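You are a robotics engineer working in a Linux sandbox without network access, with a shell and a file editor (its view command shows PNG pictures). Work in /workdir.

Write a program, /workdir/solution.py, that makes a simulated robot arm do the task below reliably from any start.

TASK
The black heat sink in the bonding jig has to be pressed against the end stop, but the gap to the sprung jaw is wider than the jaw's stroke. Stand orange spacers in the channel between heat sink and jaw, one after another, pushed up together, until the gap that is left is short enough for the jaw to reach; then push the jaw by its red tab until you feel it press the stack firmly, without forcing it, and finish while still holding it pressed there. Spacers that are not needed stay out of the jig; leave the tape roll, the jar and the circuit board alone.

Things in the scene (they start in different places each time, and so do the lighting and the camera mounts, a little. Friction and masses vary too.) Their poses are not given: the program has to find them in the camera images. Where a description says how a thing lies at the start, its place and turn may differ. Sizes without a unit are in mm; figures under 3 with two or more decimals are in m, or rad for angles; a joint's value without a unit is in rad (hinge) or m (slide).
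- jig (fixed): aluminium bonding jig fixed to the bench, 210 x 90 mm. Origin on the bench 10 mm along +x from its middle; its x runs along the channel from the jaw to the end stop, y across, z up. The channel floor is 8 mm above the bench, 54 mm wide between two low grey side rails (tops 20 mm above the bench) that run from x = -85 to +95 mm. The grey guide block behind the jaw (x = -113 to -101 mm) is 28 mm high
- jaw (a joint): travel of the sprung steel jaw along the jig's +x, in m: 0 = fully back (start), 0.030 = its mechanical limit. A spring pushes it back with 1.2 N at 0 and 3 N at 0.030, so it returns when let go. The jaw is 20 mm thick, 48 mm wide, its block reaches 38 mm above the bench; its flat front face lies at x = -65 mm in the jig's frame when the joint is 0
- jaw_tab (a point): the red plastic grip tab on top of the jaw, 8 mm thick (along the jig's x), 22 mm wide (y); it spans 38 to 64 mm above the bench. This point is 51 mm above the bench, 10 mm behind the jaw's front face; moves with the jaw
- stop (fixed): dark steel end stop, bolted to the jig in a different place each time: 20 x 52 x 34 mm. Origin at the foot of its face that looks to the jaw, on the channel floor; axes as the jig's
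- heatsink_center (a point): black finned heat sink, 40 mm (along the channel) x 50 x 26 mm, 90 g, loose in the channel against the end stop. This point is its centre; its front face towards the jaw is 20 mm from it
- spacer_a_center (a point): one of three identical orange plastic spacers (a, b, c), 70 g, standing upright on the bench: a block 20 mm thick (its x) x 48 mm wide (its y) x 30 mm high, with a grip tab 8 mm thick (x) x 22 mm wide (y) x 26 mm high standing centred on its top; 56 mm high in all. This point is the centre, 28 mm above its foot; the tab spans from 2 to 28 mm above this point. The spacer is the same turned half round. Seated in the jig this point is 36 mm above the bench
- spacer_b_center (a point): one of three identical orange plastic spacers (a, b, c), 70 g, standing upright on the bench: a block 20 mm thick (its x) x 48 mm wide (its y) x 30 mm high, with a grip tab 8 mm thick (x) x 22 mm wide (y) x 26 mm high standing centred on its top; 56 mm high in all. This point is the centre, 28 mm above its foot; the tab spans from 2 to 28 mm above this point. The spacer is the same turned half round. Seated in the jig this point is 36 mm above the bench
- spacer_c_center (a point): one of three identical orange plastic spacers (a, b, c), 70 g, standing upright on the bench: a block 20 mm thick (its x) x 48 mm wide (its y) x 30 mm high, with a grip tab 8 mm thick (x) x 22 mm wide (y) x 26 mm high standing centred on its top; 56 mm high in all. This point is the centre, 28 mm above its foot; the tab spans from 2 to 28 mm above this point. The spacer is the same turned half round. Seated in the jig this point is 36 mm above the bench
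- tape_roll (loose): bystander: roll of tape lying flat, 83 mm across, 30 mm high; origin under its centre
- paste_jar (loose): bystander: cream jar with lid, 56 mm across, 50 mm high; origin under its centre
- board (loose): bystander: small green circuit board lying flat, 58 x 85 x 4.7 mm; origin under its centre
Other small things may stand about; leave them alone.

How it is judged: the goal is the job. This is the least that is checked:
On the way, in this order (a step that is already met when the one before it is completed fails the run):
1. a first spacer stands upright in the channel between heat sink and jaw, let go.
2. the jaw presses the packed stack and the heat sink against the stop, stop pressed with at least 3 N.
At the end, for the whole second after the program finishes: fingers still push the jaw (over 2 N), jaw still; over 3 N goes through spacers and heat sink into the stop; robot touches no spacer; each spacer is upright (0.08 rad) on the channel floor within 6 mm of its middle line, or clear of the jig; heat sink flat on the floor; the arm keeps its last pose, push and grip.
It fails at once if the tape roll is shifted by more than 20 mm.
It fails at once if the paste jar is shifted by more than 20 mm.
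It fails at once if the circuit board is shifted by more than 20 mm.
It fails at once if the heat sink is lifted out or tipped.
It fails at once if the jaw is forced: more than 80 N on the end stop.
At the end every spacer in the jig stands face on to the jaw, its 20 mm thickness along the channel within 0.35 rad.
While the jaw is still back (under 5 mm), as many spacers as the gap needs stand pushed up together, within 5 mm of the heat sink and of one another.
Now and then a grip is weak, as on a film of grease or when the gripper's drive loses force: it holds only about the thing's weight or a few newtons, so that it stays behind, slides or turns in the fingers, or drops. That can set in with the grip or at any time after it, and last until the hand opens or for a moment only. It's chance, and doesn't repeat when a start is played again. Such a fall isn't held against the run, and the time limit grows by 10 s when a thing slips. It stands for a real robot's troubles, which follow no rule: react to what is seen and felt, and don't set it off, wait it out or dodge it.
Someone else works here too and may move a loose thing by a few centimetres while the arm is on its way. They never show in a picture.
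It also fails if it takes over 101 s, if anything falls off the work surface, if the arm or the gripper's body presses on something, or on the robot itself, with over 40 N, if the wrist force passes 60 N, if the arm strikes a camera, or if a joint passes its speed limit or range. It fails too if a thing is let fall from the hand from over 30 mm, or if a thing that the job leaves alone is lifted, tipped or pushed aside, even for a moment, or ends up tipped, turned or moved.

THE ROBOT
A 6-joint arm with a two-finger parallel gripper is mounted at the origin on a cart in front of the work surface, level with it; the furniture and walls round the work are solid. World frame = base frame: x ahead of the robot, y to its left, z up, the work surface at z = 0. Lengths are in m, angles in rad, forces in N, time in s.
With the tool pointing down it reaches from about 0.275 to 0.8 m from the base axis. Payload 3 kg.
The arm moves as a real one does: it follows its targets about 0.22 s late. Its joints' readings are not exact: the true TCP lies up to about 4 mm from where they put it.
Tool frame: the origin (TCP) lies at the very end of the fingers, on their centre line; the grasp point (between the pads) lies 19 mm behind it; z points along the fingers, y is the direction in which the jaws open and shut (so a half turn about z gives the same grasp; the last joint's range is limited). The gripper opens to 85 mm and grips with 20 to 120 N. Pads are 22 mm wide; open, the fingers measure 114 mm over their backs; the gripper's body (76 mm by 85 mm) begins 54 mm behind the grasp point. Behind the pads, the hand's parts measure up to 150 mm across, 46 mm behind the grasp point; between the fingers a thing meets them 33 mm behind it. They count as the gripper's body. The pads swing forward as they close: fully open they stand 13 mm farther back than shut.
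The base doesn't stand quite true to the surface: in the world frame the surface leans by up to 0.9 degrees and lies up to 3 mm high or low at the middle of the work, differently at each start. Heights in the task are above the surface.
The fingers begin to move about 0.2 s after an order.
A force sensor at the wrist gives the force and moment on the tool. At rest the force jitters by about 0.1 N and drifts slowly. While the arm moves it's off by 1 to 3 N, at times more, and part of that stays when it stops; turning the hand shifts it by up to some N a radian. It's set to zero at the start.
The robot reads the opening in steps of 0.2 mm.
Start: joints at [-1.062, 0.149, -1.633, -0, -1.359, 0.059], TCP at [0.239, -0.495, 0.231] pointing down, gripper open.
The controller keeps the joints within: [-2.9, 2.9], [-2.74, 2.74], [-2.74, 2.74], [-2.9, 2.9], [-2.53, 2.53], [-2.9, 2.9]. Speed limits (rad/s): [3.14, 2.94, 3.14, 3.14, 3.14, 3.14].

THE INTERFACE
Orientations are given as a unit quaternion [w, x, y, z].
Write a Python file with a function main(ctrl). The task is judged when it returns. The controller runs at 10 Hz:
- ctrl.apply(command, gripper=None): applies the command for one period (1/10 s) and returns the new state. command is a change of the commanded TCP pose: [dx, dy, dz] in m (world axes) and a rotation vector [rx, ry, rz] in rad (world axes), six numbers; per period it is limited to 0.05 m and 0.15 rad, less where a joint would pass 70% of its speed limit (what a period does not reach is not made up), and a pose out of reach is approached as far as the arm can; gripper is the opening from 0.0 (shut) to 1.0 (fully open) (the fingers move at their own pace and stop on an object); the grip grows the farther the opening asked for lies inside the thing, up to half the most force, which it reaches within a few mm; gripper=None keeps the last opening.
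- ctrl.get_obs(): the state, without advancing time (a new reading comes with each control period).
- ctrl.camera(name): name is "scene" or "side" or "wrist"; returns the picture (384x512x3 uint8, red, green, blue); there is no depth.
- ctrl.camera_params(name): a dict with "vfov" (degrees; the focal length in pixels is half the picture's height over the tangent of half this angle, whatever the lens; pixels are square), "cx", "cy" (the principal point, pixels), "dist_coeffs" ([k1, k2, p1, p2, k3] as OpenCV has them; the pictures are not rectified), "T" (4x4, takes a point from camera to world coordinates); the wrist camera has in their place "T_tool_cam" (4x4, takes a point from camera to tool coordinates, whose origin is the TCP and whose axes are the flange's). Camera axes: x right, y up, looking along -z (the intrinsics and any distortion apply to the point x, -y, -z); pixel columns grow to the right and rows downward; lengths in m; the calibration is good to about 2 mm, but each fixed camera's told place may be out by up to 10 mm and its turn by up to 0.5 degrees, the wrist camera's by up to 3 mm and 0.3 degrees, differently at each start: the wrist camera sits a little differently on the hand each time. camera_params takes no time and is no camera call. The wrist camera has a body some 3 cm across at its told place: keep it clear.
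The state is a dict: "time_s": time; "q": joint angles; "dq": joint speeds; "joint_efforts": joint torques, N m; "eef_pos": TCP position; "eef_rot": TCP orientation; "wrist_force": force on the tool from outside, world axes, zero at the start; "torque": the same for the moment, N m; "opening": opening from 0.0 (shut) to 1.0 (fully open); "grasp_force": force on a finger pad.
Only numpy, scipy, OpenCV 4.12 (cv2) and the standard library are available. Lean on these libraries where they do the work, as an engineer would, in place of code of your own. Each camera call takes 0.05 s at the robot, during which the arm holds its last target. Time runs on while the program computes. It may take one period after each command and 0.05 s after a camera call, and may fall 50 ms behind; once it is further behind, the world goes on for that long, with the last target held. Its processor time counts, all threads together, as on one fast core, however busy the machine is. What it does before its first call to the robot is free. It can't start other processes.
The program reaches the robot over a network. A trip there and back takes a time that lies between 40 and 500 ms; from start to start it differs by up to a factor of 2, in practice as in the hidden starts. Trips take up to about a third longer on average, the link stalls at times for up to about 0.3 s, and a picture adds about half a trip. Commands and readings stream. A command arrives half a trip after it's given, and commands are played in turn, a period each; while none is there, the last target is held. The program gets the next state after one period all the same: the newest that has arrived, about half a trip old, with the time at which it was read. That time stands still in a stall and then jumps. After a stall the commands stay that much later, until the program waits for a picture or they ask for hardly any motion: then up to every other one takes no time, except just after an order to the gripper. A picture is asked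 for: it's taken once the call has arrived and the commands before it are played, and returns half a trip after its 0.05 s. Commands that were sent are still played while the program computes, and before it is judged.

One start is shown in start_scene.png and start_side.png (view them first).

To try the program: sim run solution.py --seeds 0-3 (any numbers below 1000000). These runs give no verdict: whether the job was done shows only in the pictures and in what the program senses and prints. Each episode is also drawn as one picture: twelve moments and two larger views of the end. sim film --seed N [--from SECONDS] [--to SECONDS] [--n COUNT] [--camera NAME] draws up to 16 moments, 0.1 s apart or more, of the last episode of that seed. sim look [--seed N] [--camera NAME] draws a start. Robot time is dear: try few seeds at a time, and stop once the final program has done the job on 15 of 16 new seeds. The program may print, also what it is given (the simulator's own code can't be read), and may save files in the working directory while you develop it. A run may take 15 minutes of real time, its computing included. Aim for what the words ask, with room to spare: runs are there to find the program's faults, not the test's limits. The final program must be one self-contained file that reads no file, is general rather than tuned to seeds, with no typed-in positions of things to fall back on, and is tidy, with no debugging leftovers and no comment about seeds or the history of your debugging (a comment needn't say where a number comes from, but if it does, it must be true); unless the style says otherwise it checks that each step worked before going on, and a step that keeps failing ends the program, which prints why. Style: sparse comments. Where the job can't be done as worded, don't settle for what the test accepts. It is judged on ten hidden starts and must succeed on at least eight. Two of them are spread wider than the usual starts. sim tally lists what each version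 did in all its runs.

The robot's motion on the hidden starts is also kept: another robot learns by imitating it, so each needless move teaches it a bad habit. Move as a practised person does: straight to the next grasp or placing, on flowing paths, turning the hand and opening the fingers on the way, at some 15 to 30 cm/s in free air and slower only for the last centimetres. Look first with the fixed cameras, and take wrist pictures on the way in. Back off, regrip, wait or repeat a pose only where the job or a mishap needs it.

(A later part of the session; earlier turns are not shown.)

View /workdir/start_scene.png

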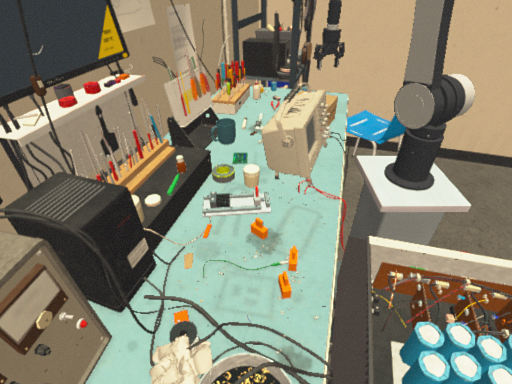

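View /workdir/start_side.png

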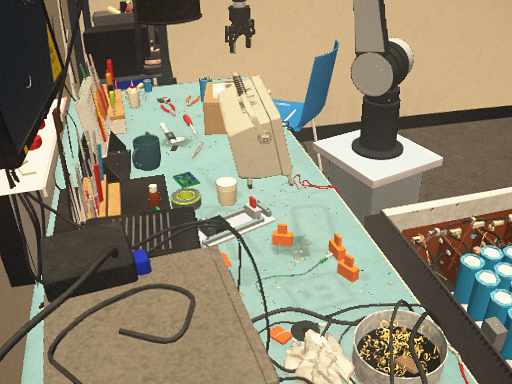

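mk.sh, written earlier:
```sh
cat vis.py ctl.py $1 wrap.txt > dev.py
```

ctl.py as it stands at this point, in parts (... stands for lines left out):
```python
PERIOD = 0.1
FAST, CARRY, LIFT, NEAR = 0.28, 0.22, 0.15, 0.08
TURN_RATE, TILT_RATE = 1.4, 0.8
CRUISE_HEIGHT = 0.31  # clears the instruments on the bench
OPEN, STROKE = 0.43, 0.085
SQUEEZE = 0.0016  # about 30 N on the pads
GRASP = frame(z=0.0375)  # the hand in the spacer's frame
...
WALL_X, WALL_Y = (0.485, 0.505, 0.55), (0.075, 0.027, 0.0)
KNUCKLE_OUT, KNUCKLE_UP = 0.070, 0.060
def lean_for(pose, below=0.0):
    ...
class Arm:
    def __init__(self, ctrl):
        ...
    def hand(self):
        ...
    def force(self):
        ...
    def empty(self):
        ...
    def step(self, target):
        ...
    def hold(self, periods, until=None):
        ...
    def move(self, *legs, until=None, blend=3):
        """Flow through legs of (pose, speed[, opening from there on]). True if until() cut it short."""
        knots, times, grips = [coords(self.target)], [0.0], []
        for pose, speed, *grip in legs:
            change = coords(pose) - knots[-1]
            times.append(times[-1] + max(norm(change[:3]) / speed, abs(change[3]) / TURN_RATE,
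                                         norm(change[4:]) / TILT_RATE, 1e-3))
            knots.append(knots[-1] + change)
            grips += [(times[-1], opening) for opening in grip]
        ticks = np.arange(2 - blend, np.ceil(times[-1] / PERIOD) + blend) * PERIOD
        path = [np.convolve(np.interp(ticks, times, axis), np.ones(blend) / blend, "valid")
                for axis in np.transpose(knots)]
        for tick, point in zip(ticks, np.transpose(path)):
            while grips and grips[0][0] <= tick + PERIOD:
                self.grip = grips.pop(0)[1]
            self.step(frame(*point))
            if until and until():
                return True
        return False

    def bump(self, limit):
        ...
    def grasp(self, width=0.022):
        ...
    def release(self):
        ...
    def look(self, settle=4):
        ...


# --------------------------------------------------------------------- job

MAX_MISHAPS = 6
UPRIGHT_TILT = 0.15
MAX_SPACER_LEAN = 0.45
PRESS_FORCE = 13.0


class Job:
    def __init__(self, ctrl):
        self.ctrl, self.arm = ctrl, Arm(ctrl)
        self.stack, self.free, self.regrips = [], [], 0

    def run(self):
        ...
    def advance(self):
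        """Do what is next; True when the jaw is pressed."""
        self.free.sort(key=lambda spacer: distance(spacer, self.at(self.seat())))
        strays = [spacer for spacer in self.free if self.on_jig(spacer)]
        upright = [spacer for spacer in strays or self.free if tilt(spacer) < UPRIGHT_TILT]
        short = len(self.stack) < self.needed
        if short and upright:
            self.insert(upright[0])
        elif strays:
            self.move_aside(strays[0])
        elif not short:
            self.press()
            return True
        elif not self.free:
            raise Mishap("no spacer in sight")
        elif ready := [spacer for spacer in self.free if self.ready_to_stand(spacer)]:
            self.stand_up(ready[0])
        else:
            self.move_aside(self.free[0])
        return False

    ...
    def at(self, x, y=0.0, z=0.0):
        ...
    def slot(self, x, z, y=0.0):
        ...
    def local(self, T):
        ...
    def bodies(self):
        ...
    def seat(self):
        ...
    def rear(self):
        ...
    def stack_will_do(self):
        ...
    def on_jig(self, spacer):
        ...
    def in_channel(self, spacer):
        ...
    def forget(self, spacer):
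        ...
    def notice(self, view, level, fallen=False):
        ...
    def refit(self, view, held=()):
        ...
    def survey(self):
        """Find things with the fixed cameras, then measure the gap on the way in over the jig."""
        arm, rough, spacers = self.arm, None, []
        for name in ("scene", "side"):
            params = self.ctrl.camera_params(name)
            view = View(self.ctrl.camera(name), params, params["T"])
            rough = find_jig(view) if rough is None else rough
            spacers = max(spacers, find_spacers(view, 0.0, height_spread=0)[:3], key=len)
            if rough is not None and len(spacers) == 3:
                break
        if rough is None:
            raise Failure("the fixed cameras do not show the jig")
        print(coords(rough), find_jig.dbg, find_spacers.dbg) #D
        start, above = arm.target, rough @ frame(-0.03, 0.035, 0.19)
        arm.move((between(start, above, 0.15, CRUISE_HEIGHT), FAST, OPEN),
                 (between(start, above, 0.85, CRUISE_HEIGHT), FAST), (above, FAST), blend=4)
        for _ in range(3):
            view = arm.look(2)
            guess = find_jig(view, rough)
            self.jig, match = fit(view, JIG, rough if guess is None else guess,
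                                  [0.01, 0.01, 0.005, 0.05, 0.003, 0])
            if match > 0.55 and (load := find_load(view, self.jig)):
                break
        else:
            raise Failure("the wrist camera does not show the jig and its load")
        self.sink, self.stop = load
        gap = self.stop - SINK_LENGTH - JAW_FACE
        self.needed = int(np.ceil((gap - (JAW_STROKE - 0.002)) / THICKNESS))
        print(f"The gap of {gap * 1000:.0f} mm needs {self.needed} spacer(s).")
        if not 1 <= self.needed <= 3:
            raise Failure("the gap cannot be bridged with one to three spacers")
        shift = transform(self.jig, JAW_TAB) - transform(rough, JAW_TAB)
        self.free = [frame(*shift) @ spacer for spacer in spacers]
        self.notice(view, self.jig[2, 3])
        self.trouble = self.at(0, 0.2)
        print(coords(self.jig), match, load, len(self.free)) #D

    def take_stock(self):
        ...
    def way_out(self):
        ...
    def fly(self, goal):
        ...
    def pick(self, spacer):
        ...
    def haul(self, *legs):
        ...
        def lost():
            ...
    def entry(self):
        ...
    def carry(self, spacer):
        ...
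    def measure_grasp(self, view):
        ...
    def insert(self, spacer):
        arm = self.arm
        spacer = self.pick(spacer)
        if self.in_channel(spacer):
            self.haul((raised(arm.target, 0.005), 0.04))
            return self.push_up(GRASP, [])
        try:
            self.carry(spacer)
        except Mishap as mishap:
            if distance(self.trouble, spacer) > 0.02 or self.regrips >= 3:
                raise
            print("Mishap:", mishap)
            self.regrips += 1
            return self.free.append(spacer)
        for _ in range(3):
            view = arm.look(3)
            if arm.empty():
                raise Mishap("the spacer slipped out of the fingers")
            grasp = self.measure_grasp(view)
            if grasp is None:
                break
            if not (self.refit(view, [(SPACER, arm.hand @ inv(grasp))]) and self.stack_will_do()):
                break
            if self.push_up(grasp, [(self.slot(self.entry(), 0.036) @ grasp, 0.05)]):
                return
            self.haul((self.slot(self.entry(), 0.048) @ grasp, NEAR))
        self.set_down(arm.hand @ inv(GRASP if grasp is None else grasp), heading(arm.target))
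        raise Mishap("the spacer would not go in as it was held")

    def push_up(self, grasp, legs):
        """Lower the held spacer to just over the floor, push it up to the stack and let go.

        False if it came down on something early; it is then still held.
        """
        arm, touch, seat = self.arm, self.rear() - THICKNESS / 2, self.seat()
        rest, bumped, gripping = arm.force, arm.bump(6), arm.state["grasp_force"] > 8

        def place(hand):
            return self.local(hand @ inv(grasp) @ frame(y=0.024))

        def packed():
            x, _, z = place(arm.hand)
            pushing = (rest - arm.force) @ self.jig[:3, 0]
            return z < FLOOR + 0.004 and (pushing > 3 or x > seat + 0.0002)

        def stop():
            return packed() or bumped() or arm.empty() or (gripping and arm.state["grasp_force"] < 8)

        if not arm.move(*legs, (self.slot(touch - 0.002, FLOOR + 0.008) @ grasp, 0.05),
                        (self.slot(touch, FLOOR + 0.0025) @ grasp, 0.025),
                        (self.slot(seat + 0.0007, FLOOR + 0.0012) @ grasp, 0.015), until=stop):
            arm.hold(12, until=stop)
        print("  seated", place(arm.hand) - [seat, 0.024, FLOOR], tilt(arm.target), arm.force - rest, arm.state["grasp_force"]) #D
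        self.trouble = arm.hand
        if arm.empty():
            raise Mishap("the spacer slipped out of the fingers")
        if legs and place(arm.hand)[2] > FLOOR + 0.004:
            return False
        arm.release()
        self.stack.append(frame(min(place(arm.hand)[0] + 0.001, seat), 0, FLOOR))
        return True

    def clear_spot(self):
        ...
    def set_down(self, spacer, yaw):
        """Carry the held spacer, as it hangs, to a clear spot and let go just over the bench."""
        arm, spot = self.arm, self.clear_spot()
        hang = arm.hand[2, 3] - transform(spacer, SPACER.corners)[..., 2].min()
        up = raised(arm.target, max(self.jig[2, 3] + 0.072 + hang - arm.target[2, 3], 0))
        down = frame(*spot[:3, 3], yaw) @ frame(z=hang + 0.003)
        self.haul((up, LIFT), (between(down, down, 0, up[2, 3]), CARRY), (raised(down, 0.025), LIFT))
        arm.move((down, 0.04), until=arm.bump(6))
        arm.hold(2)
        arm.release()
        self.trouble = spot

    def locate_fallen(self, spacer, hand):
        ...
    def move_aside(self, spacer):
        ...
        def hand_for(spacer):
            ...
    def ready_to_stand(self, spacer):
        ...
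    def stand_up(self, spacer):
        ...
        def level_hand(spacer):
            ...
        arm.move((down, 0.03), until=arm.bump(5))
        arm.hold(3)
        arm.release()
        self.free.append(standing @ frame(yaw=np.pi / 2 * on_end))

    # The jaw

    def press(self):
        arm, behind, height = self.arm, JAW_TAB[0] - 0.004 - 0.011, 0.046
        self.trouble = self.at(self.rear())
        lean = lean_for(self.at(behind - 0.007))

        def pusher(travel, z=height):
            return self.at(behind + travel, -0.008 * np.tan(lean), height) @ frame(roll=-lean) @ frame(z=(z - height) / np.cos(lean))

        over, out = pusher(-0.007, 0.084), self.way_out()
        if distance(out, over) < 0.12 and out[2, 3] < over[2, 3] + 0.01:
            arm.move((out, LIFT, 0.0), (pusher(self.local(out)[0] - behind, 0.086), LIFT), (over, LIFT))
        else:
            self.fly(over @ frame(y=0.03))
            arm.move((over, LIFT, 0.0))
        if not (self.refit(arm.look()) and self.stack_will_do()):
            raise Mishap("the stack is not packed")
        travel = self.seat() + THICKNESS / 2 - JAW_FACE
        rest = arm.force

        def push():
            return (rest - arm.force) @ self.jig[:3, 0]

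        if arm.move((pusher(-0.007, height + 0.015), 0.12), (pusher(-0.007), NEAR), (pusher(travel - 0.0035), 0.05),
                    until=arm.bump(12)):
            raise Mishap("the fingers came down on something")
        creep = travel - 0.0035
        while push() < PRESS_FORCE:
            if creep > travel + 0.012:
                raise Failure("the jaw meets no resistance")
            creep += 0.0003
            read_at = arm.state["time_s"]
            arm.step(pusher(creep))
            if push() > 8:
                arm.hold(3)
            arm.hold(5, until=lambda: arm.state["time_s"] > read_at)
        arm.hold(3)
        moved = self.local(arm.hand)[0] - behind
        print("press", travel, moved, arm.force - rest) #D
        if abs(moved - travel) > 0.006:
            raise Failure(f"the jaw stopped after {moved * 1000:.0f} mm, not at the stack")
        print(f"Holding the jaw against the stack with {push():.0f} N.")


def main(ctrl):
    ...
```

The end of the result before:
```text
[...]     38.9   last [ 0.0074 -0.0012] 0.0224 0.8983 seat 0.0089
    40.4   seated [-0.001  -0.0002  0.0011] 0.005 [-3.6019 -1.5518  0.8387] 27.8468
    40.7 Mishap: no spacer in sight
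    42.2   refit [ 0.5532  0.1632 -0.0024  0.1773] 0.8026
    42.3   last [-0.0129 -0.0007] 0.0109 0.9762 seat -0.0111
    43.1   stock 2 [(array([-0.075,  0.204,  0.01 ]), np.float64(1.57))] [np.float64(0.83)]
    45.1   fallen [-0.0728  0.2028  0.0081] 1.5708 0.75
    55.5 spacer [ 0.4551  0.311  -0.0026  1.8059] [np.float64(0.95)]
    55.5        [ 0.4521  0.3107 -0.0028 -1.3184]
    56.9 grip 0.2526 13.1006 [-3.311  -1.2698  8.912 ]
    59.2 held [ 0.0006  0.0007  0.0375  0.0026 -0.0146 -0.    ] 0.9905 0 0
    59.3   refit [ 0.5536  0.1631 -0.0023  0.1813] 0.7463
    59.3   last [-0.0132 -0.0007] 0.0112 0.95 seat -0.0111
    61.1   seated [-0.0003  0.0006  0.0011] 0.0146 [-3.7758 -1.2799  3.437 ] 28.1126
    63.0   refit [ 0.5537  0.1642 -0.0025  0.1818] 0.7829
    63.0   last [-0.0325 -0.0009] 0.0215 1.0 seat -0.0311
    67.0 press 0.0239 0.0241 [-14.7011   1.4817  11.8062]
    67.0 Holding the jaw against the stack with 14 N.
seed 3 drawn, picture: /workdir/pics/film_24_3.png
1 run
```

```bash
cd /workdir; python - <<'E'
s=open('ctl.py').read()
def rep(a,b):
    global s
    assert a in s,a
    s=s.replace(a,b)
rep("PRESS_FORCE = 13.0","PRESS_FORCE = 15.0")
rep("FLOOR + 0.008) @ grasp, 0.05","FLOOR + 0.010) @ grasp, 0.05")
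rep("FLOOR + 0.0025) @","FLOOR + 0.004) @");rep("FLOOR + 0.0012) @","FLOOR + 0.0025) @")
rep("FLOOR + 0.004 and","FLOOR + 0.005 and");rep("[2] > FLOOR + 0.004:","[2] > FLOOR + 0.005:")
rep("raised(arm.target, 0.005), 0.04","raised(arm.target, 0.007), 0.04")
rep('''            raise Mishap("no spacer in sight")''','''            self.trouble = self.at(0, 0.2)
            raise Mishap("no spacer in sight")''')
rep("        self.trouble = self.at(0, 0.2)\n        print(coords(self.jig)","        print(coords(self.jig)")
rep("        self.stack, self.free, self.regrips = [], [], 0\n","""        self.jig = self.sink = self.stop = self.needed = None
        self.stack = []  # spacers put in, in the jig's frame, from the heat sink back
        self.free = []  # the other spacers, in the world frame
        self.trouble = None  # where to look after a mishap
        self.regrips = 0
""")
rep('''            return self.at(behind + travel, -0.008 * np.tan(lean), height) @ frame(roll=-lean) @ frame(z=(z - height) / np.cos(lean))
''','''            tips = self.at(behind + travel, -0.008 * np.tan(lean), height) @ frame(roll=-lean)
            return tips @ frame(z=(z - height) / np.cos(lean))
''')
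rep('''            self.haul((raised(arm.target, 0.007), 0.04))
            return self.push_up(GRASP, [])
''','''            self.haul((raised(arm.target, 0.007), 0.04))
            self.push_up(GRASP, [])
            return
''')
rep("            return self.free.append(spacer)\n","            self.free.append(spacer)\n            return\n")
rep("(between(down, down, 0, up[2, 3]), CARRY)","(raised(down, up[2, 3] - down[2, 3]), CARRY)")
rep("(pose, speed[, opening from there on])","(pose, speed[, opening from the leg's end on])")
rep("    def press(self):\n","    def press(self):\n        \"\"\"Check the stack, then push the red tab from behind with shut fingers until it bears.\"\"\"\n")
open('ctl.py','w').write(s)
E
cat > fin.sh <<'E'
cat vis.py ctl.py | grep -v '#D$' | grep -v '\.dbg = ' > solution.py
E
sh fin.sh; cat solution.py; awk 'length>120' solution.py
```

```bash
cd /workdir; sh mk.sh; sim run dev.py --seeds 100-103 | grep -v 'data/'
```

```text
"""Pack the bonding jig with spacers, then press its jaw against the stack."""
import itertools

import cv2
import numpy as np
from scipy.optimize import least_squares
from scipy.spatial.transform import Rotation

cv2.setNumThreads(1)
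inv, norm = np.linalg.inv, np.linalg.norm

FLOOR = 0.008
JAW_FACE = -0.065
JAW_STROKE = 0.030
JAW_TAB = np.array([-0.075, 0, 0.051])
SINK_LENGTH = 0.040
THICKNESS = 0.020


class Failure(Exception):
    """The job cannot go on."""


class Mishap(Exception):
    """A step went wrong; look round and try again."""


# ---------------------------------------------------------------- geometry

def frame(x=0.0, y=0.0, z=0.0, yaw=0.0, pitch=0.0, roll=0.0):
    T = np.eye(4)
    T[:3, :3] = Rotation.from_euler("ZYX", [yaw, pitch, roll]).as_matrix()
    T[:3, 3] = x, y, z
    return T


def coords(T):
    return np.r_[T[:3, 3], Rotation.from_matrix(T[:3, :3]).as_euler("ZYX")]


def transform(T, points):
    return points @ T[:3, :3].T + T[:3, 3]


def heading(T):
    return np.arctan2(T[1, 0], T[0, 0])


def distance(A, B):
    return norm(A[:2, 3] - B[:2, 3])


def within_reach(point):
    return 0.275 < norm(point[:2]) < 0.8


def tilt(T):
    return np.arccos(np.clip(T[2, 2], -1, 1))


def raised(T, dz):
    return frame(z=dz) @ T


def between(A, B, share, z):
    point = coords(A) + share * (coords(B) - coords(A))
    return frame(*point[:2], z, *point[3:])


def facing(T, other):
    """T, turned half round if that brings its heading nearer the other's."""
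    return T if T[:3, 0] @ other[:3, 0] > 0 else T @ frame(yaw=np.pi)


def clearance(T, start, end):
    """How far T lies from the way from start to end, seen from above."""
    way, offset = (end - start)[:2, 3], (T - start)[:2, 3]
    return norm(offset - way * np.clip(offset @ way / (way @ way + 1e-12), 0, 1))


class Shape:
    """Boxes (x0, x1, y0, y1, z0, z1, edge radius in mm; top and side shade) and points on their edges."""

    def __init__(self, boxes, step=0.003, orange=False):
        boxes = np.array(boxes, float)
        self.low, self.high = boxes[:, 0:6:2] / 1000, boxes[:, 1:6:2] / 1000
        self.shades, self.orange = boxes[:, 7:], orange
        self.corners = np.array([[np.where(c, hi, lo) for c in np.ndindex(2, 2, 2)]
                                 for lo, hi in zip(self.low, self.high)])
        edges = []
        for corners, radius in zip(self.corners, boxes[:, 6] / 1000):
            for axis, unit in enumerate(np.eye(3)):
                length = np.ptp(corners[:, axis])
                for corner in corners[corners[:, axis] == corners[0, axis]]:
                    faces = np.delete(np.diag(np.sign(corner - corners.mean(axis=0))), axis, 0)
                    edges += [(corner + s * unit, unit, *faces, [radius] * 3)
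                              for s in np.linspace(0.002, length - 0.002, int(length / step))]
        edges = np.reshape(edges, (-1, 5, 3))
        self.points, self.tangents, self.faces, self.radii = edges[:, 0], edges[:, 1], edges[:, 2:4], edges[:, 4]

    def rounded(self, eye):
        """Where the rounded edges appear to lie, seen from eye."""
        facing = np.einsum("nij,nj->ni", self.faces, eye - self.points)
        mix = np.where(facing.prod(axis=1, keepdims=True) < 0, np.abs(facing[:, ::-1]), 1.0)
        mix /= norm(mix, axis=1, keepdims=True)
        return self.points + self.radii * np.einsum("ni,nij->nj", mix - 1, self.faces)


JIG = Shape([(-115, 95, -45, 45, 0, 8, 2, 1.0, 0.55),
             (-85, 95, -39, -27, 8, 20, 1.5, 0.65, 0.35),
             (-85, 95, 27, 39, 8, 20, 1.5, 0.65, 0.35),
             (-113, -101, -28, 28, 8, 28, 1, 0.65, 0.35),
             (-85, -65, -24, 24, 8, 38, 1, 0.8, 0.4),
             (-79, -71, -11, 11, 38, 64, 1, 0.1, 0.05)], step=0.005)
STOP = Shape([(0, 20, -26, 26, 8, 42, 1, 0.4, 0.2)])
SINK = Shape([(0, 40, -25, 25, 8, 12, 0, 0.2, 0.1)], step=0.002)
SPACER = Shape([(-10, 10, -24, 24, 0, 30, 1.2, 1.0, 0.5),
                (-4, 4, -11, 11, 30, 56, 1.2, 1.0, 0.5)], step=0.002, orange=True)
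SPACER_MIDDLE = np.array([0, 0, 0.02])
FLAT = [raised(rest, z) for z in (0, FLOOR, 0.02)
        for rest in (frame(), frame(z=0.010, pitch=np.pi / 2), frame(z=0.024, roll=np.pi / 2))]
ASKEW = [frame(z=0.025, **{axis: angle}) for axis in ("pitch", "roll") for angle in (0.1, 0.55, 1.0, 1.5)]
HAND_TO_TOOL = frame(roll=np.pi)  # the hand frame is the tool frame with z up


def hand_shape(opening):
    """What hides the view; its shade is unknown."""
    gap = 42.5 * opening
    boxes = [(-20, 20, -40, 40, 70, 100)]
    for side in (-1, 1):
        boxes += [(-12, 12, *sorted([side * (gap - 3), side * (gap + 9)]), 0, 40),
                  (-9, 9, *sorted([side * (gap + 1), side * (gap + 16)]), 4, 40),
                  (-18, 18, *sorted([side * (gap + 1), side * 75]), 38, 100)]
    return Shape([(*box, 0, np.nan, np.nan) for box in boxes], step=0.2)


# ------------------------------------------------------------------ vision

class View:
    """A picture and the camera that took it."""

    def __init__(self, image, params, pose, blockers=()):
        self.pose, self.blockers = pose, list(blockers)
        self.to_camera = np.diag([1.0, -1, -1, 1]) @ inv(pose)
        self.focal = image.shape[0] / 2 / np.tan(np.radians(params["vfov"]) / 2)
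        self.K = np.array([[self.focal, 0, params["cx"]], [0, self.focal, params["cy"]], [0, 0, 1]])
        self.dist = np.asarray(params["dist_coeffs"], float)
        rgb = image.astype(np.float32)
        self.whiteness = rgb.min(axis=2)
        self.warmth = rgb[..., 0] - rgb[..., 2]
        hue, saturation, value = cv2.split(cv2.cvtColor(image, cv2.COLOR_RGB2HSV))
        self.orange = ((hue >= 5) & (hue <= 28) & (saturation > 95) & (value > 45)).astype(np.uint8)
        self.redness = saturation * ((hue < 5) | (hue > 165)) * (value > 45)

    def project(self, points):
        local = transform(self.to_camera, points.reshape(-1, 3))
        xy = local[:, :2] / local[:, 2:]
        r2 = (xy ** 2).sum(axis=1, keepdims=True)
        k1, k2, p1, p2, k3 = self.dist
        xy = (xy * (1 + r2 * (k1 + r2 * (k2 + r2 * k3)) + 2 * xy @ [[p2], [p1]]) + r2 * [p2, p1])
        return (xy * self.focal + self.K[:2, 2]).reshape(*points.shape[:-1], 2)

    def rays(self, pixels):
        xy = cv2.undistortPoints(np.asarray(pixels, float).reshape(-1, 1, 2), self.K, self.dist)[:, 0]
        rays = np.c_[xy, np.ones(len(xy))] @ self.to_camera[:3, :3]
        return rays / norm(rays, axis=1, keepdims=True)

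    def on_level(self, pixel, z):
        ray, eye = self.rays(pixel)[0], self.pose[:3, 3]
        return eye + ray * (z - eye[2]) / ray[2]

    def cast(self, pixels, bodies, orange):
        """Depth and expected shade of what the pixels show."""
        rays = self.rays(pixels)
        depth = np.full(len(rays), np.inf)
        shade = np.full(len(rays), 0.0 if orange else 0.6)
        for shape, pose in bodies + self.blockers:
            eye, local = transform(inv(pose), self.pose[:3, 3]), rays @ pose[:3, :3] + 1e-12
            shades = shape.shades * (shape.orange == orange)
            for low, high, (top, side) in zip(shape.low, shape.high, shades):
                a, b = (low - eye) / local, (high - eye) / local
                entry = np.minimum(a, b)
                near = entry.max(axis=1)
                hit = (near < np.maximum(a, b).min(axis=1)) & (near < depth) & (near > 0)
                depth[hit] = near[hit]
                shade[hit] = side + (top - side) * np.abs(pose[2, entry[hit].argmax(axis=1)])
        return depth, shade

    def silhouette(self, shape, pose, origin=(0, 0), size=None):
        mask = np.zeros(size or self.orange.shape, np.uint8)
        for corners in self.project(transform(pose, shape.corners)) - origin:
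            cv2.fillConvexPoly(mask, cv2.convexHull(np.round(corners * 8).astype(np.int32)), 1, shift=3)
        return mask


def sample(image, pixels):
    return cv2.remap(image, pixels.astype(np.float32), None, cv2.INTER_LINEAR,
                     borderMode=cv2.BORDER_REPLICATE)


def blobs(mask):
    _, _, stats, centres = cv2.connectedComponentsWithStats(mask.astype(np.uint8))
    return [(box, centre) for box, centre in zip(stats[1:], centres[1:]) if box[-1] > 8]


def fit(view, shape, guess, spread, others=(), reaches=(6, 3, 2)):
    """Pull a shape's edges onto the picture's. Returns its pose and the share of edges that match.

    spread: how far x, y, z, yaw, pitch and roll may be out (0 holds one), in level axes
    that share the guess's heading.
    """
    image = view.warmth if shape.orange else view.whiteness
    free = np.flatnonzero(spread)
    basis = np.diag(spread)[free]
    axes = frame(*guess[:3, 3], heading(guess))
    lean = inv(axes) @ guess
    shift, pose, match = np.zeros(len(free)), guess, 0.0
    for reach in reaches:
        points = transform(pose, shape.points)
        pixels = view.project(points)
        along = view.project(transform(pose, shape.points + 0.001 * shape.tangents)) - pixels
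        normals = along[:, ::-1] * [1, -1] / (norm(along, axis=1, keepdims=True) + 1e-9)
        probes = np.stack([pixels, pixels + 1.2 * normals, pixels - 1.2 * normals])
        depth, shade = view.cast(probes, [(shape, pose), *others], shape.orange)
        contrast = np.subtract(*shade.reshape(3, -1)[1:])
        keep = ((depth[:len(points)] > norm(points - view.pose[:3, 3], axis=1) - 0.001)
                & (np.abs(contrast) > 0.19)
                & ((pixels > 4) & (pixels < np.array(image.shape[::-1]) - 5)).all(axis=1))
        if keep.sum() < 8:
            return guess, 0.0
        model = shape.rounded(transform(inv(pose), view.pose[:3, 3]))[keep]
        pixels, normals = view.project(transform(pose, model)), normals[keep]
        steps = np.arange(-reach - 1, reach + 1.1, 0.5)
        profiles = sample(image, pixels[:, None] + steps[:, None] * normals[:, None])
        slopes = (profiles[:, 4:] - profiles[:, :-4]) * np.sign(contrast[keep, None])
        steps = steps[2:-2]
        peak = (slopes * np.exp(-0.5 * (steps / reach) ** 2)).argmax(axis=1)
        weights = np.maximum(slopes - 0.5 * slopes[np.arange(len(peak)), peak, None], 0)
        weights *= np.abs(steps - steps[peak, None]) <= 1.5
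        seen = weights.max(axis=1) > 4
        targets = pixels + normals * (weights @ steps / (weights.sum(axis=1) + 1e-9))[:, None]

        def misses(shift):
            moved = view.project(transform(axes @ frame(*shift @ basis) @ lean, model[seen]))
            return ((moved - targets[seen]) * normals[seen]).sum(axis=1)

        def cost(shift):
            scaled = misses(shift) / (reach / 4)
            return np.r_[np.sign(scaled) * np.sqrt(np.log1p(scaled ** 2)), shift]

        shift = least_squares(cost, shift, method="lm", ftol=1e-3, max_nfev=60).x
        pose = axes @ frame(*shift @ basis) @ lean
        match = (np.abs(misses(shift)) < 1).sum() / len(model)
    return pose, match


def find_jig(view, near=None):
    """Rough pose: the red blob round which the jig's pattern of light and dark fits best."""
    edge, middle = np.arange(-0.110, 0.091, 0.01), np.arange(-0.058, 0.091, 0.005)
    strips = [(edge, 0.043, 0.007, 1.0), (edge, 0.062, 0.0, 0.5), (edge[3:], 0.033, 0.02, 0.5),
              (middle, 0.006, 0.018, 1.0)]
    pattern = np.array([(x, side * y, z, shade) for row, y, z, shade in strips
                        for x in row for side in (-1, 1)])
    loads = np.arange(-0.005, 0.061, 0.008)
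    wanted = pattern[:, 3:] * ((np.abs(pattern[:, 1:2]) > 0.01) | (np.abs(pattern[:, :1] - loads) > 0.03))
    wanted -= wanted.mean(axis=0)
    wanted /= norm(wanted, axis=0)
    yaws = np.arange(-np.pi, np.pi, 0.025)
    turns = Rotation.from_euler("z", yaws).as_matrix()
    turned = (pattern[:, :3] - JAW_TAB) @ turns.transpose(0, 2, 1)
    best, best_score = None, 0.5
    for (*_, area), centre in blobs(view.redness > 80) + blobs(view.redness > 140):
        spot = view.on_level(centre, JAW_TAB[2])
        area *= (norm(spot - view.pose[:3, 3]) / view.focal) ** 2
        if not (within_reach(spot) and 0.8e-4 < area < 9e-4):
            continue
        if near is not None and norm(spot - transform(near, JAW_TAB)) > 0.05:
            continue
        bench = np.median(sample(view.whiteness, view.project(turned + spot)))
        shades = np.where(cv2.dilate(view.orange, None), bench, view.whiteness)
        for nudge in np.ndindex(3, 3):
            place = spot + np.r_[np.subtract(nudge, 1) * 0.003, 0]
            seen = sample(shades, view.project(turned + place))
            seen -= seen.mean(axis=1, keepdims=True)
            scores = (seen @ wanted).max(axis=1) / (norm(seen, axis=1) + 1e-6)
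            i = scores.argmax()
            if scores[i] > best_score:
                best, best_score = frame(*place - turns[i] @ JAW_TAB, yaws[i]), scores[i]
    return best


def find_load(view, jig):
    """Where along the channel the heat sink's front face and the stop's face lie, or None."""
    xs = np.arange(JAW_FACE + 0.008, 0.094, 0.0005)

    def profile(z, percentile):
        points = np.stack(np.broadcast_arrays(xs[:, None], np.linspace(-0.02, 0.02, 41), z), axis=-1)
        return np.percentile(sample(view.whiteness, view.project(transform(jig, points))), percentile, axis=1)

    shades = profile(SINK.high[0, 2], 80)
    dark = shades < np.percentile(shades, [10, 90]).mean()
    sink = xs[np.convolve(dark, np.ones(40), "valid").argmax()]
    shades = profile(STOP.high[0, 2], 50)
    rise = np.where(xs[4:-4] > sink + SINK_LENGTH + 0.015, shades[8:] - shades[:-8], 0)
    stop, match = fit(view, STOP, jig @ frame(xs[4 + rise.argmax()] - 0.02), [0.005, 0, 0, 0, 0, 0],
                      [(JIG, jig), (SINK, jig @ frame(sink))])
    return (sink, (inv(jig) @ stop)[0, 3]) if match > 0.4 else None


def find_spacers(view, level, known=(), fallen=False, height_spread=0.004):
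    """Poses of the spacers in view, best match first, leaving out those among the known bodies.

    Outlines of a spacer resting in each way are matched to the orange blobs, then fitted.
    """
    covered = np.zeros_like(view.orange)
    for shape, pose in known:
        if shape is SPACER:
            covered |= cv2.dilate(view.silhouette(SPACER, pose), None, iterations=2)
    orange = view.orange & ~covered
    for shape, pose in view.blockers:
        covered |= view.silhouette(shape, pose)
    evidence = np.where(orange, 1, covered - 1.0).astype(np.float32)
    flat = [0.005, 0.005, height_spread, 0.2, 0, 0], (6, 3, 2)
    searches = [(FLAT[:1], *flat)]
    if fallen:
        searches += [(FLAT[1:3], *flat), (FLAT[3:], *flat),
                     (ASKEW, [0.01, 0.01, 0.02, 0.2, 0.3, 0.3], (10, 6, 3, 2))]
    known, found = list(known), []
    for (left, top, width, height, area), centre in blobs(orange):
        spot = view.on_level(centre, level + 0.02)
        scale = view.focal / norm(spot - view.pose[:3, 3])
        vivid = np.percentile(view.warmth[top:top + height, left:left + width], 92) > 125
< truncated lines 333-611 >
..."
        arm, rough, spacers = self.arm, None, []
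        for name in ("scene", "side"):
            params = self.ctrl.camera_params(name)
            view = View(self.ctrl.camera(name), params, params["T"])
            rough = find_jig(view) if rough is None else rough
            spacers = max(spacers, find_spacers(view, 0.0, height_spread=0)[:3], key=len)
            if rough is not None and len(spacers) == 3:
                break
        if rough is None:
            raise Failure("the fixed cameras do not show the jig")
        start, above = arm.target, rough @ frame(-0.03, 0.035, 0.19)
        arm.move((between(start, above, 0.15, CRUISE_HEIGHT), FAST, OPEN),
                 (between(start, above, 0.85, CRUISE_HEIGHT), FAST), (above, FAST), blend=4)
        for _ in range(3):
            view = arm.look(2)
            guess = find_jig(view, rough)
            self.jig, match = fit(view, JIG, rough if guess is None else guess,
                                  [0.01, 0.01, 0.005, 0.05, 0.003, 0])
            if match > 0.55 and (load := find_load(view, self.jig)):
                break
        else:
            raise Failure("the wrist camera does not show the jig and its load")
        self.sink, self.stop = load
        gap = self.stop - SINK_LENGTH - JAW_FACE
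        self.needed = int(np.ceil((gap - (JAW_STROKE - 0.002)) / THICKNESS))
        print(f"The gap of {gap * 1000:.0f} mm needs {self.needed} spacer(s).")
        if not 1 <= self.needed <= 3:
            raise Failure("the gap cannot be bridged with one to three spacers")
        shift = transform(self.jig, JAW_TAB) - transform(rough, JAW_TAB)
        self.free = [frame(*shift) @ spacer for spacer in spacers]
        self.notice(view, self.jig[2, 3])

    def take_stock(self):
        """Look from above at the jig and at the place of the last trouble."""
        x, y, _ = self.local(self.trouble)
        self.fly(self.at(np.clip(x, -0.08, 0.02) - 0.05, np.clip(0.6 * y, 0.05, 0.15), 0.18))
        view = self.arm.look()
        self.refit(view)
        if self.stack and not self.stack_will_do():
            self.stack.pop()
        self.free = [spacer for spacer in self.free if distance(spacer, self.trouble) > 0.04]
        self.notice(view, self.jig[2, 3], fallen=True)

    # Handling spacers

    def way_out(self):
        """The hand drawn back along its fingers until they are above all tabs."""
        start = self.arm.target
        return start @ frame(z=max(self.jig[2, 3] + 0.086 - start[2, 3], 0) / start[2, 2])

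    def fly(self, goal):
        """Take the open hand to a pose."""
        self.arm.grip, out = OPEN, self.way_out()
        legs = [(goal, FAST)]
        if out[2, 3] > self.arm.target[2, 3] + 0.01:
            legs[:0] = [(out, LIFT), (between(out, goal, 0.2, out[2, 3] + 0.005), FAST)]
        self.arm.move(*legs)

    def pick(self, spacer):
        arm = self.arm
        self.trouble = spacer
        level = max(spacer[2, 3], self.jig[2, 3] - 0.002)
        hover = facing(frame(*spacer[:2, 3], level, heading(spacer)), self.jig)
        if self.in_channel(spacer):
            hover = self.slot(self.local(spacer)[0], FLOOR)
        hover = hover @ frame(-0.012, 0, 0.082)
        self.fly(hover)
        seen = [other for other in self.notice(arm.look(), level) if distance(other, spacer) < 0.07]
        if not seen:
            raise Mishap("the spacer is not standing where it was")
        self.trouble = spacer = min(seen, key=lambda other: distance(other, spacer))
        self.forget(spacer)
        spacer = facing(spacer, hover)
        if self.in_channel(spacer):
            spacer = self.slot(self.local(spacer)[0], FLOOR)
            arm.grip = OPEN + tilt(spacer)
        if arm.move((spacer @ frame(z=0.072), 0.12), (spacer @ GRASP, NEAR), until=arm.bump(10)):
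            raise Mishap("the fingers came down on something")
        arm.grasp()
        return spacer

    def haul(self, *legs):
        """Move with a spacer in hand, minding where it was last felt."""
        def lost():
            if not self.arm.empty():
                self.trouble = self.arm.hand
            return self.arm.empty()

        if self.arm.move(*legs, until=lost):
            raise Mishap("the spacer slipped out of the fingers")

    def entry(self):
        """Where a spacer goes down into the channel, clear of both stack and jaw."""
        touch = self.rear() - THICKNESS / 2
        return max(touch - 0.006, (touch + JAW_FACE + THICKNESS / 2) / 2)

    def carry(self, spacer):
        """Bring the held spacer in from the side, to hang over its place in the channel."""
        beside = self.slot(self.entry(), 0.048, 0.05)
        tabs = [self.at(JAW_TAB[0]), *(self.jig @ other for other in self.stack)]
        blocked = (any(clearance(other, spacer, beside) < 0.06 for other in self.free)
                   or any(clearance(tab, spacer, beside) < 0.042 for tab in tabs))
        beside = raised(beside, 0.024 if blocked else 0) @ GRASP
        start = self.arm.target
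        up = raised(start, beside[2, 3] - start[2, 3] - (0 if blocked else 0.012))
        self.haul((up, LIFT), (between(up, beside, 0.25, beside[2, 3]), CARRY), (beside, CARRY),
                  (self.slot(self.entry(), 0.048) @ GRASP, LIFT))

    def measure_grasp(self, view):
        """The hand in the held spacer's frame, allowing for a slide or turn in the pads."""
        hand, best, best_match = self.arm.hand, None, 0.7
        for turn, slide in itertools.product((0, -0.2, 0.2), (0, 0.007, 0.014)):
            guess = hand @ frame(z=0.008, pitch=turn) @ frame(z=-0.008 - slide) @ inv(GRASP)
            held, match = fit(view, SPACER, guess, [0.003, 0.003, 0.004, 0.05, 0.05, 0], self.bodies(), (10, 5, 3, 2))
            grasp = inv(held) @ hand
            if match > best_match and grasp[2, 3] > GRASP[2, 3] - 0.005 and tilt(grasp) < 0.35:
                best, best_match = grasp, match
            if best_match > 0.8:
                break
        return best

    def insert(self, spacer):
        arm = self.arm
        spacer = self.pick(spacer)
        if self.in_channel(spacer):
            self.haul((raised(arm.target, 0.007), 0.04))
            self.push_up(GRASP, [])
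            return
        try:
            self.carry(spacer)
        except Mishap as mishap:
            if distance(self.trouble, spacer) > 0.02 or self.regrips >= 3:
                raise
            print("Mishap:", mishap)
            self.regrips += 1
            self.free.append(spacer)
            return
        for _ in range(3):
            view = arm.look(3)
            if arm.empty():
                raise Mishap("the spacer slipped out of the fingers")
            grasp = self.measure_grasp(view)
            if grasp is None:
                break
            if not (self.refit(view, [(SPACER, arm.hand @ inv(grasp))]) and self.stack_will_do()):
                break
            if self.push_up(grasp, [(self.slot(self.entry(), 0.036) @ grasp, 0.05)]):
                return
            self.haul((self.slot(self.entry(), 0.048) @ grasp, NEAR))
        self.set_down(arm.hand @ inv(GRASP if grasp is None else grasp), heading(arm.target))
        raise Mishap("the spacer would not go in as it was held")

    def push_up(self, grasp, legs):
        """Lower the held spacer to just over the floor, push it up to the stack and let go.

        False if it came down on something early; it is then still held.
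        """
        arm, touch, seat = self.arm, self.rear() - THICKNESS / 2, self.seat()
        rest, bumped, gripping = arm.force, arm.bump(6), arm.state["grasp_force"] > 8

        def place(hand):
            return self.local(hand @ inv(grasp) @ frame(y=0.024))

        def packed():
            x, _, z = place(arm.hand)
            pushing = (rest - arm.force) @ self.jig[:3, 0]
            return z < FLOOR + 0.005 and (pushing > 3 or x > seat + 0.0002)

        def stop():
            return packed() or bumped() or arm.empty() or (gripping and arm.state["grasp_force"] < 8)

        if not arm.move(*legs, (self.slot(touch - 0.002, FLOOR + 0.010) @ grasp, 0.05),
                        (self.slot(touch, FLOOR + 0.004) @ grasp, 0.025),
                        (self.slot(seat + 0.0007, FLOOR + 0.0025) @ grasp, 0.015), until=stop):
            arm.hold(12, until=stop)
        self.trouble = arm.hand
        if arm.empty():
            raise Mishap("the spacer slipped out of the fingers")
        if legs and place(arm.hand)[2] > FLOOR + 0.005:
            return False
        arm.release()
        self.stack.append(frame(min(place(arm.hand)[0] + 0.001, seat), 0, FLOOR))
        return True

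    def clear_spot(self):
        """A place on the bench beside the jig, away from the wall and from the free spacers."""
        spots = [self.at(x, 0.16) for x in (-0.01, -0.07, 0.05)]
        return max(spots, key=lambda spot: min([0.09, *(distance(spot, other) for other in self.free)]))

    def set_down(self, spacer, yaw):
        """Carry the held spacer, as it hangs, to a clear spot and let go just over the bench."""
        arm, spot = self.arm, self.clear_spot()
        hang = arm.hand[2, 3] - transform(spacer, SPACER.corners)[..., 2].min()
        up = raised(arm.target, max(self.jig[2, 3] + 0.072 + hang - arm.target[2, 3], 0))
        down = frame(*spot[:3, 3], yaw) @ frame(z=hang + 0.003)
        self.haul((up, LIFT), (raised(down, up[2, 3] - down[2, 3]), CARRY), (raised(down, 0.025), LIFT))
        arm.move((down, 0.04), until=arm.bump(6))
        arm.hold(2)
        arm.release()
        self.trouble = spot

    def locate_fallen(self, spacer, hand):
        """Hover before taking a fallen spacer with the hand so, and measure it closely."""
        self.trouble = spacer
        self.forget(spacer)
        if lean_for(frame(*hand[:3, 3])) > 0.1:
            raise Failure("a spacer has fallen where the hand cannot reach it")
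        self.fly(frame(*hand[:2, 3], max(hand[2, 3] + 0.05, self.jig[2, 3] + 0.085), heading(hand)) @ frame(-0.02))
        slack = 0.1 * (self.on_jig(spacer) or abs(spacer[2, 2]) > 0.01)
        spacer, match = fit(self.arm.look(), SPACER, spacer, [0.006, 0.006, 0.003, 0.1, slack, slack],
                            self.bodies(), (14, 8, 4, 2))
        if match < 0.6:
            raise Mishap("the fallen spacer is not where it was")
        return spacer

    def move_aside(self, spacer):
        """Take a spacer by its tab however it lies, and lay it by the jig with the tab towards it."""
        arm = self.arm
        axis = 1 if abs(spacer[2, 1]) < 0.7 else 0

        def hand_for(spacer):
            x, y, z = transform(spacer, np.array([0, 0, 0.046]))
            hand = frame(x, y, 0, np.arctan2(spacer[1, axis], spacer[0, axis]) + np.pi / 2)
            return raised(hand, max(z - 0.006, self.at(*self.local(hand)[:2])[2, 3] + 0.005))

        first = facing(hand_for(spacer), self.jig)
        spacer = self.locate_fallen(spacer, first)
        hand = facing(hand_for(spacer), first)
        if arm.move((raised(hand, 0.04), 0.12), (raised(hand, 0.01), NEAR), (hand, 0.03), until=arm.bump(10)):
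            raise Mishap("the fingers came down on something")
        arm.grasp(0.022 if axis else 0.008)
        tab_ahead = np.sign(hand[:3, 0] @ spacer[:3, 2]) if tilt(spacer) > 0.5 else 0
        self.set_down(spacer, heading(self.jig) - tab_ahead * np.pi / 2)
        if self.needed > len(self.stack) and not any(tilt(other) < UPRIGHT_TILT for other in self.free):
            self.take_stock()

    def ready_to_stand(self, spacer):
        x, y, _ = self.local(spacer)
        return -spacer[:3, 2] @ self.jig[:3, 1] > 0.9 and abs(x) < 0.1 and 0.185 < y < 0.25

    def stand_up(self, spacer):
        """Take a lying spacer's tab with the hand leaning one way, and set it down leaning the other."""
        arm = self.arm

        def level_hand(spacer):
            return frame(*transform(spacer, np.array([0, 0, 0.040])), np.arctan2(-spacer[1, 2], -spacer[0, 2]))

        spacer = self.locate_fallen(spacer, level_hand(spacer))
        on_end = abs(spacer[2, 1]) > 0.7
        hand = level_hand(spacer) @ frame(z=0.003, pitch=-0.87)
        if arm.move((hand @ frame(z=0.045), 0.12), (hand @ frame(z=0.012), NEAR), (hand, 0.03), until=arm.bump(10)):
            raise Mishap("the fingers came down on something")
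        arm.grasp(0.008 if on_end else 0.022)
        standing = frame(*hand[:2, 3], self.at(*self.local(hand)[:2])[2, 3], heading(hand))
        down = standing @ frame(z=0.044, pitch=np.pi / 2) @ inv(level_hand(spacer)) @ hand
        self.haul((raised(hand, 0.045), 0.1), (raised(down, 0.015), 0.1))
        arm.move((down, 0.03), until=arm.bump(5))
        arm.hold(3)
        arm.release()
        self.free.append(standing @ frame(yaw=np.pi / 2 * on_end))

    # The jaw

    def press(self):
        """Check the stack, then push the red tab from behind with shut fingers until it bears."""
        arm, behind, height = self.arm, JAW_TAB[0] - 0.004 - 0.011, 0.046
        self.trouble = self.at(self.rear())
        lean = lean_for(self.at(behind - 0.007))

        def pusher(travel, z=height):
            tips = self.at(behind + travel, -0.008 * np.tan(lean), height) @ frame(roll=-lean)
            return tips @ frame(z=(z - height) / np.cos(lean))

        over, out = pusher(-0.007, 0.084), self.way_out()
        if distance(out, over) < 0.12 and out[2, 3] < over[2, 3] + 0.01:
            arm.move((out, LIFT, 0.0), (pusher(self.local(out)[0] - behind, 0.086), LIFT), (over, LIFT))
        else:
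            self.fly(over @ frame(y=0.03))
            arm.move((over, LIFT, 0.0))
        if not (self.refit(arm.look()) and self.stack_will_do()):
            raise Mishap("the stack is not packed")
        travel = self.seat() + THICKNESS / 2 - JAW_FACE
        rest = arm.force

        def push():
            return (rest - arm.force) @ self.jig[:3, 0]

        if arm.move((pusher(-0.007, height + 0.015), 0.12), (pusher(-0.007), NEAR), (pusher(travel - 0.0035), 0.05),
                    until=arm.bump(12)):
            raise Mishap("the fingers came down on something")
        creep = travel - 0.0035
        while push() < PRESS_FORCE:
            if creep > travel + 0.012:
                raise Failure("the jaw meets no resistance")
            creep += 0.0003
            read_at = arm.state["time_s"]
            arm.step(pusher(creep))
            if push() > 8:
                arm.hold(3)
            arm.hold(5, until=lambda: arm.state["time_s"] > read_at)
        arm.hold(3)
        moved = self.local(arm.hand)[0] - behind
        if abs(moved - travel) > 0.006:
            raise Failure(f"the jaw stopped after {moved * 1000:.0f} mm, not at the stack")
        print(f"Holding the jaw against the stack with {push():.0f} N.")


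def main(ctrl):
    try:
        Job(ctrl).run()
    except Failure as failure:
        print("Stopped:", failure)
```

```text
seed 100: ran (28.32 s, 1.03 s of it while the program computed)
  peaks (forces smoothed over 0.04 s; joint_speed as a share of its limit): {'wrist_N': 20.38, 'joint_speed': 0.39}
  printed:
    0.7 [0.534  0.2137 0.     0.3084 0.     0.    ] (np.float64(0.7015383769048967), np.float64(0.26968256534296503)) [np.float64(0.92), np.float64(0.92), np.float64(1.0)]
    4.6 The gap of 66 mm needs 2 spacer(s).
    4.7 [ 0.5338  0.2187 -0.0014  0.1901  0.0036 -0.    ] 0.8498 (np.float64(0.0010000000000000495), np.float64(0.041415669961219814)) 3
    6.2 spacer [ 0.5367  0.3258 -0.0064  1.0837] [np.float64(0.98), np.float64(0.95), np.float64(0.96)]
    6.2        [ 0.5373  0.3218 -0.0015  1.0925]
    7.8 grip 0.2472 28.9061 [0.5595 0.044  7.1107]
    9.8 held [-0.0002  0.0005  0.0365  0.0032 -0.0217 -0.0001] 1.0 0 0
    9.8   refit [0.5319 0.2166 0.0005 0.1864] 0.8439
    9.8   stop 0.0414 0.0421 0.8553
    11.9   seated [ 0.0002 -0.0005  0.0026] 0.0217 [-3.0969 -0.551  -1.0597] 28.4867
    14.1 spacer [ 0.5867  0.4004 -0.001   2.6949] [np.float64(0.98)]
    14.1        [ 0.5826  0.4047 -0.0033 -0.4537]
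    15.6 grip 0.2472 29.7582 [0.2079 0.5473 7.8771]
    17.8 held [-0.0023  0.0007  0.0354 -0.0005 -0.0196  0.    ] 1.0 0 0
    17.8   refit [0.5324 0.2162 0.0005 0.1876] 0.8426
    17.8   last [-0.0093 -0.0013] 0.0089 0.9101 seat -0.0079
    19.7   seated [-0.0004 -0.0002  0.0024] 0.0196 [-3.792  -1.6588 -0.7378] 29.353
    21.6   refit [0.5318 0.2167 0.0005 0.1868] 0.8195
    21.6   last [-0.0292 -0.0009] 0.0052 1.0 seat -0.0279
    26.9 press 0.0271 0.0296 [-17.2672   1.6284  10.8004]
    26.9 Holding the jaw against the stack with 17 N.
seed 101: ran (20.87 s, 1.07 s of it while the program computed)
  peaks (forces smoothed over 0.04 s; joint_speed as a share of its limit): {'wrist_N': 20.42, 'joint_speed': 0.37}
  printed:
    0.9 [0.557  0.1483 0.     0.2084 0.     0.    ] (np.float64(0.7264521954672437), np.float64(0.4745620342923258)) [np.float64(0.94), np.float64(0.89), np.float64(0.85)]
    4.7 The gap of 45 mm needs 1 spacer(s).
    4.7 [ 0.5488  0.1373 -0.0019  0.1035 -0.0011 -0.    ] 0.7616 (np.float64(-0.02099999999999997), np.float64(0.020454187812459)) 3
    6.7 spacer [ 0.5282  0.3639 -0.0073  1.6373] [np.float64(1.0), np.float64(0.96), np.float64(0.96)]
    6.7        [ 0.5321  0.3601 -0.0041  1.6203]
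    8.2 grip 0.2472 29.0411 [-0.8009 -0.9802  8.4513]
    10.7 held [-0.0005  0.0015  0.0362 -0.0043 -0.0287  0.0001] 0.9346 0 0
    10.7   refit [ 0.5478  0.1342 -0.0004  0.1016] 0.8434
    10.7   stop 0.0205 0.0204 0.8182
    12.5   seated [-0.0004 -0.0006  0.0024] 0.0287 [-3.8597 -1.3208  0.9291] 28.6637
    14.7   refit [ 0.5468  0.1372 -0.0022  0.1043] 0.7101
    14.7   last [-0.0312 -0.0033] 0.0213 0.9588 seat -0.0296
    19.5 press 0.0254 0.0278 [-16.8465   6.6476   9.2648]
    19.5 Holding the jaw against the stack with 16 N.
seed 102: ran (19.39 s, 1.07 s of it while the program computed)
  peaks (forces smoothed over 0.04 s; joint_speed as a share of its limit): {'wrist_N': 20.61, 'joint_speed': 0.44}; upsets: ['spacer_a was moved 26 mm at 4.6 s']
  printed:
    1.1 [ 0.5796  0.1505  0.     -0.0166  0.      0.    ] (np.float64(0.7037892396063097), np.float64(0.4869522186230522)) [np.float64(0.93), np.float64(0.93), np.float64(0.94)]
    4.9 The gap of 44 mm needs 1 spacer(s).
    5.0 [ 0.5827  0.1408 -0.0085 -0.1567  0.0005 -0.    ] 0.8131 (np.float64(-0.02199999999999997), np.float64(0.019145274675339663)) 3
    6.5 spacer [ 0.5636  0.2774 -0.0135  2.4312] [np.float64(0.97), np.float64(0.98)]
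    6.5        [ 0.5632  0.2735 -0.0049 -0.7167]
    8.1 grip 0.2472 30.9764 [-0.6026 -0.1556  8.3704]
    9.8 held [ 0.0001  0.0004  0.0369  0.0035 -0.0199 -0.0001] 0.9905 0 0
    9.8   refit [ 0.5807  0.1375 -0.0046 -0.1606] 0.8125
    9.8   stop 0.0191 0.0194 0.8026
    11.6   seated [-0.0005 -0.0008  0.0022] 0.0199 [-3.9028 -0.4536 -0.2002] 30.5827
    13.5   refit [ 0.5801  0.1386 -0.0056 -0.1601] 0.8333
    13.6   last [-0.0316 -0.0028] 0.035 0.9571 seat -0.0306
    17.9 press 0.0244 0.0244 [-16.1016   4.9008  12.2509]
    17.9 Holding the jaw against the stack with 17 N.
seed 103: ran (36.92 s, 1.08 s of it while the program computed)
  peaks (forces smoothed over 0.04 s; joint_speed as a share of its limit): {'wrist_N': 22.58, 'joint_speed': 0.4}; upsets: ['spacer_a was moved 18 mm at 5.3 s']
  printed:
    0.7 [0.5962 0.1599 0.     0.3084 0.     0.    ] (np.float64(0.7043706312251528), np.float64(0.4217385057557563)) [np.float64(0.93), np.float64(0.94), np.float64(0.99)]
    4.4 The gap of 77 mm needs 3 spacer(s).
    4.5 [ 0.5998  0.1577 -0.003   0.1855  0.0002 -0.    ] 0.8352 (np.float64(0.01200000000000006), np.float64(0.05209374639084774)) 3
    6.4 spacer [ 0.4806  0.2367 -0.0048  1.6924] [np.float64(0.9), np.float64(0.9), np.float64(0.96)]
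    6.4        [ 0.4823  0.2359 -0.0044  1.713 ]
    7.8 grip 0.2499 23.2349 [-0.8058  0.0327  6.1988]
    10.2 held [-0.001   0.0023  0.0362  0.0036 -0.0198 -0.0001] 0.9333 0 0
    10.2   refit [ 0.5982  0.1559 -0.0014  0.1843] 0.801
    10.2   stop 0.0521 0.0525 0.6533
    12.1   seated [-0.     -0.0005  0.0025] 0.0198 [-3.4236 -1.8538 -0.206 ] 29.1649
    14.6 spacer [ 0.5544  0.2981 -0.0044  1.6129] [np.float64(0.97)]
    14.6        [ 0.554   0.2978 -0.0039  1.6095]
    16.1 grip 0.2472 29.5963 [-1.5641 -0.2413  8.2183]
    18.6 held [-0.0007  0.0024  0.0363  0.0036 -0.0173 -0.0001] 1.0 0 0
    18.7   refit [ 0.5982  0.1565 -0.0014  0.1838] 0.8714
    18.7   last [ 0.0004 -0.0012] 0.0104 0.9379 seat 0.0025
    20.5   seated [-0.0001 -0.      0.0026] 0.0173 [-4.0849 -0.9852  0.9855] 29.2491
    22.9 spacer [ 0.3572  0.3112 -0.0042  2.7369] [np.float64(0.97)]
    22.9        [ 0.3521  0.3122 -0.0045 -0.4154]
    24.2 grip 0.2526 13.5256 [-1.7468 -1.8292  8.2823]
    26.7 held [-0.0015  0.0022  0.037  -0.002  -0.0118  0.    ] 0.9346 0 0
    26.7   refit [ 0.5985  0.1563 -0.0016  0.1848] 0.8214
    26.7   last [-0.0195 -0.0006] 0.0161 0.9346 seat -0.0175
    28.4   seated [-0.0005 -0.0002  0.0024] 0.0118 [-3.3852 -1.4249  0.9166] 28.8639
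    30.2   refit [ 0.5977  0.1564 -0.0022  0.1835] 0.8289
    30.2   last [-0.0388 -0.0015] 0.031 1.0 seat -0.0375
    35.5 press 0.0175 0.0196 [-16.6037  -0.5605  15.6738]
    35.5 Holding the jaw against the stack with 16 N.
seed 100 drawn, picture: /workdir/pics/film_28_100.png
seed 101 drawn, picture: /workdir/pics/film_28_101.png
seed 102 drawn, picture: /workdir/pics/film_28_102.png
seed 103 drawn, picture: /workdir/pics/film_28_103.png
4 run
```

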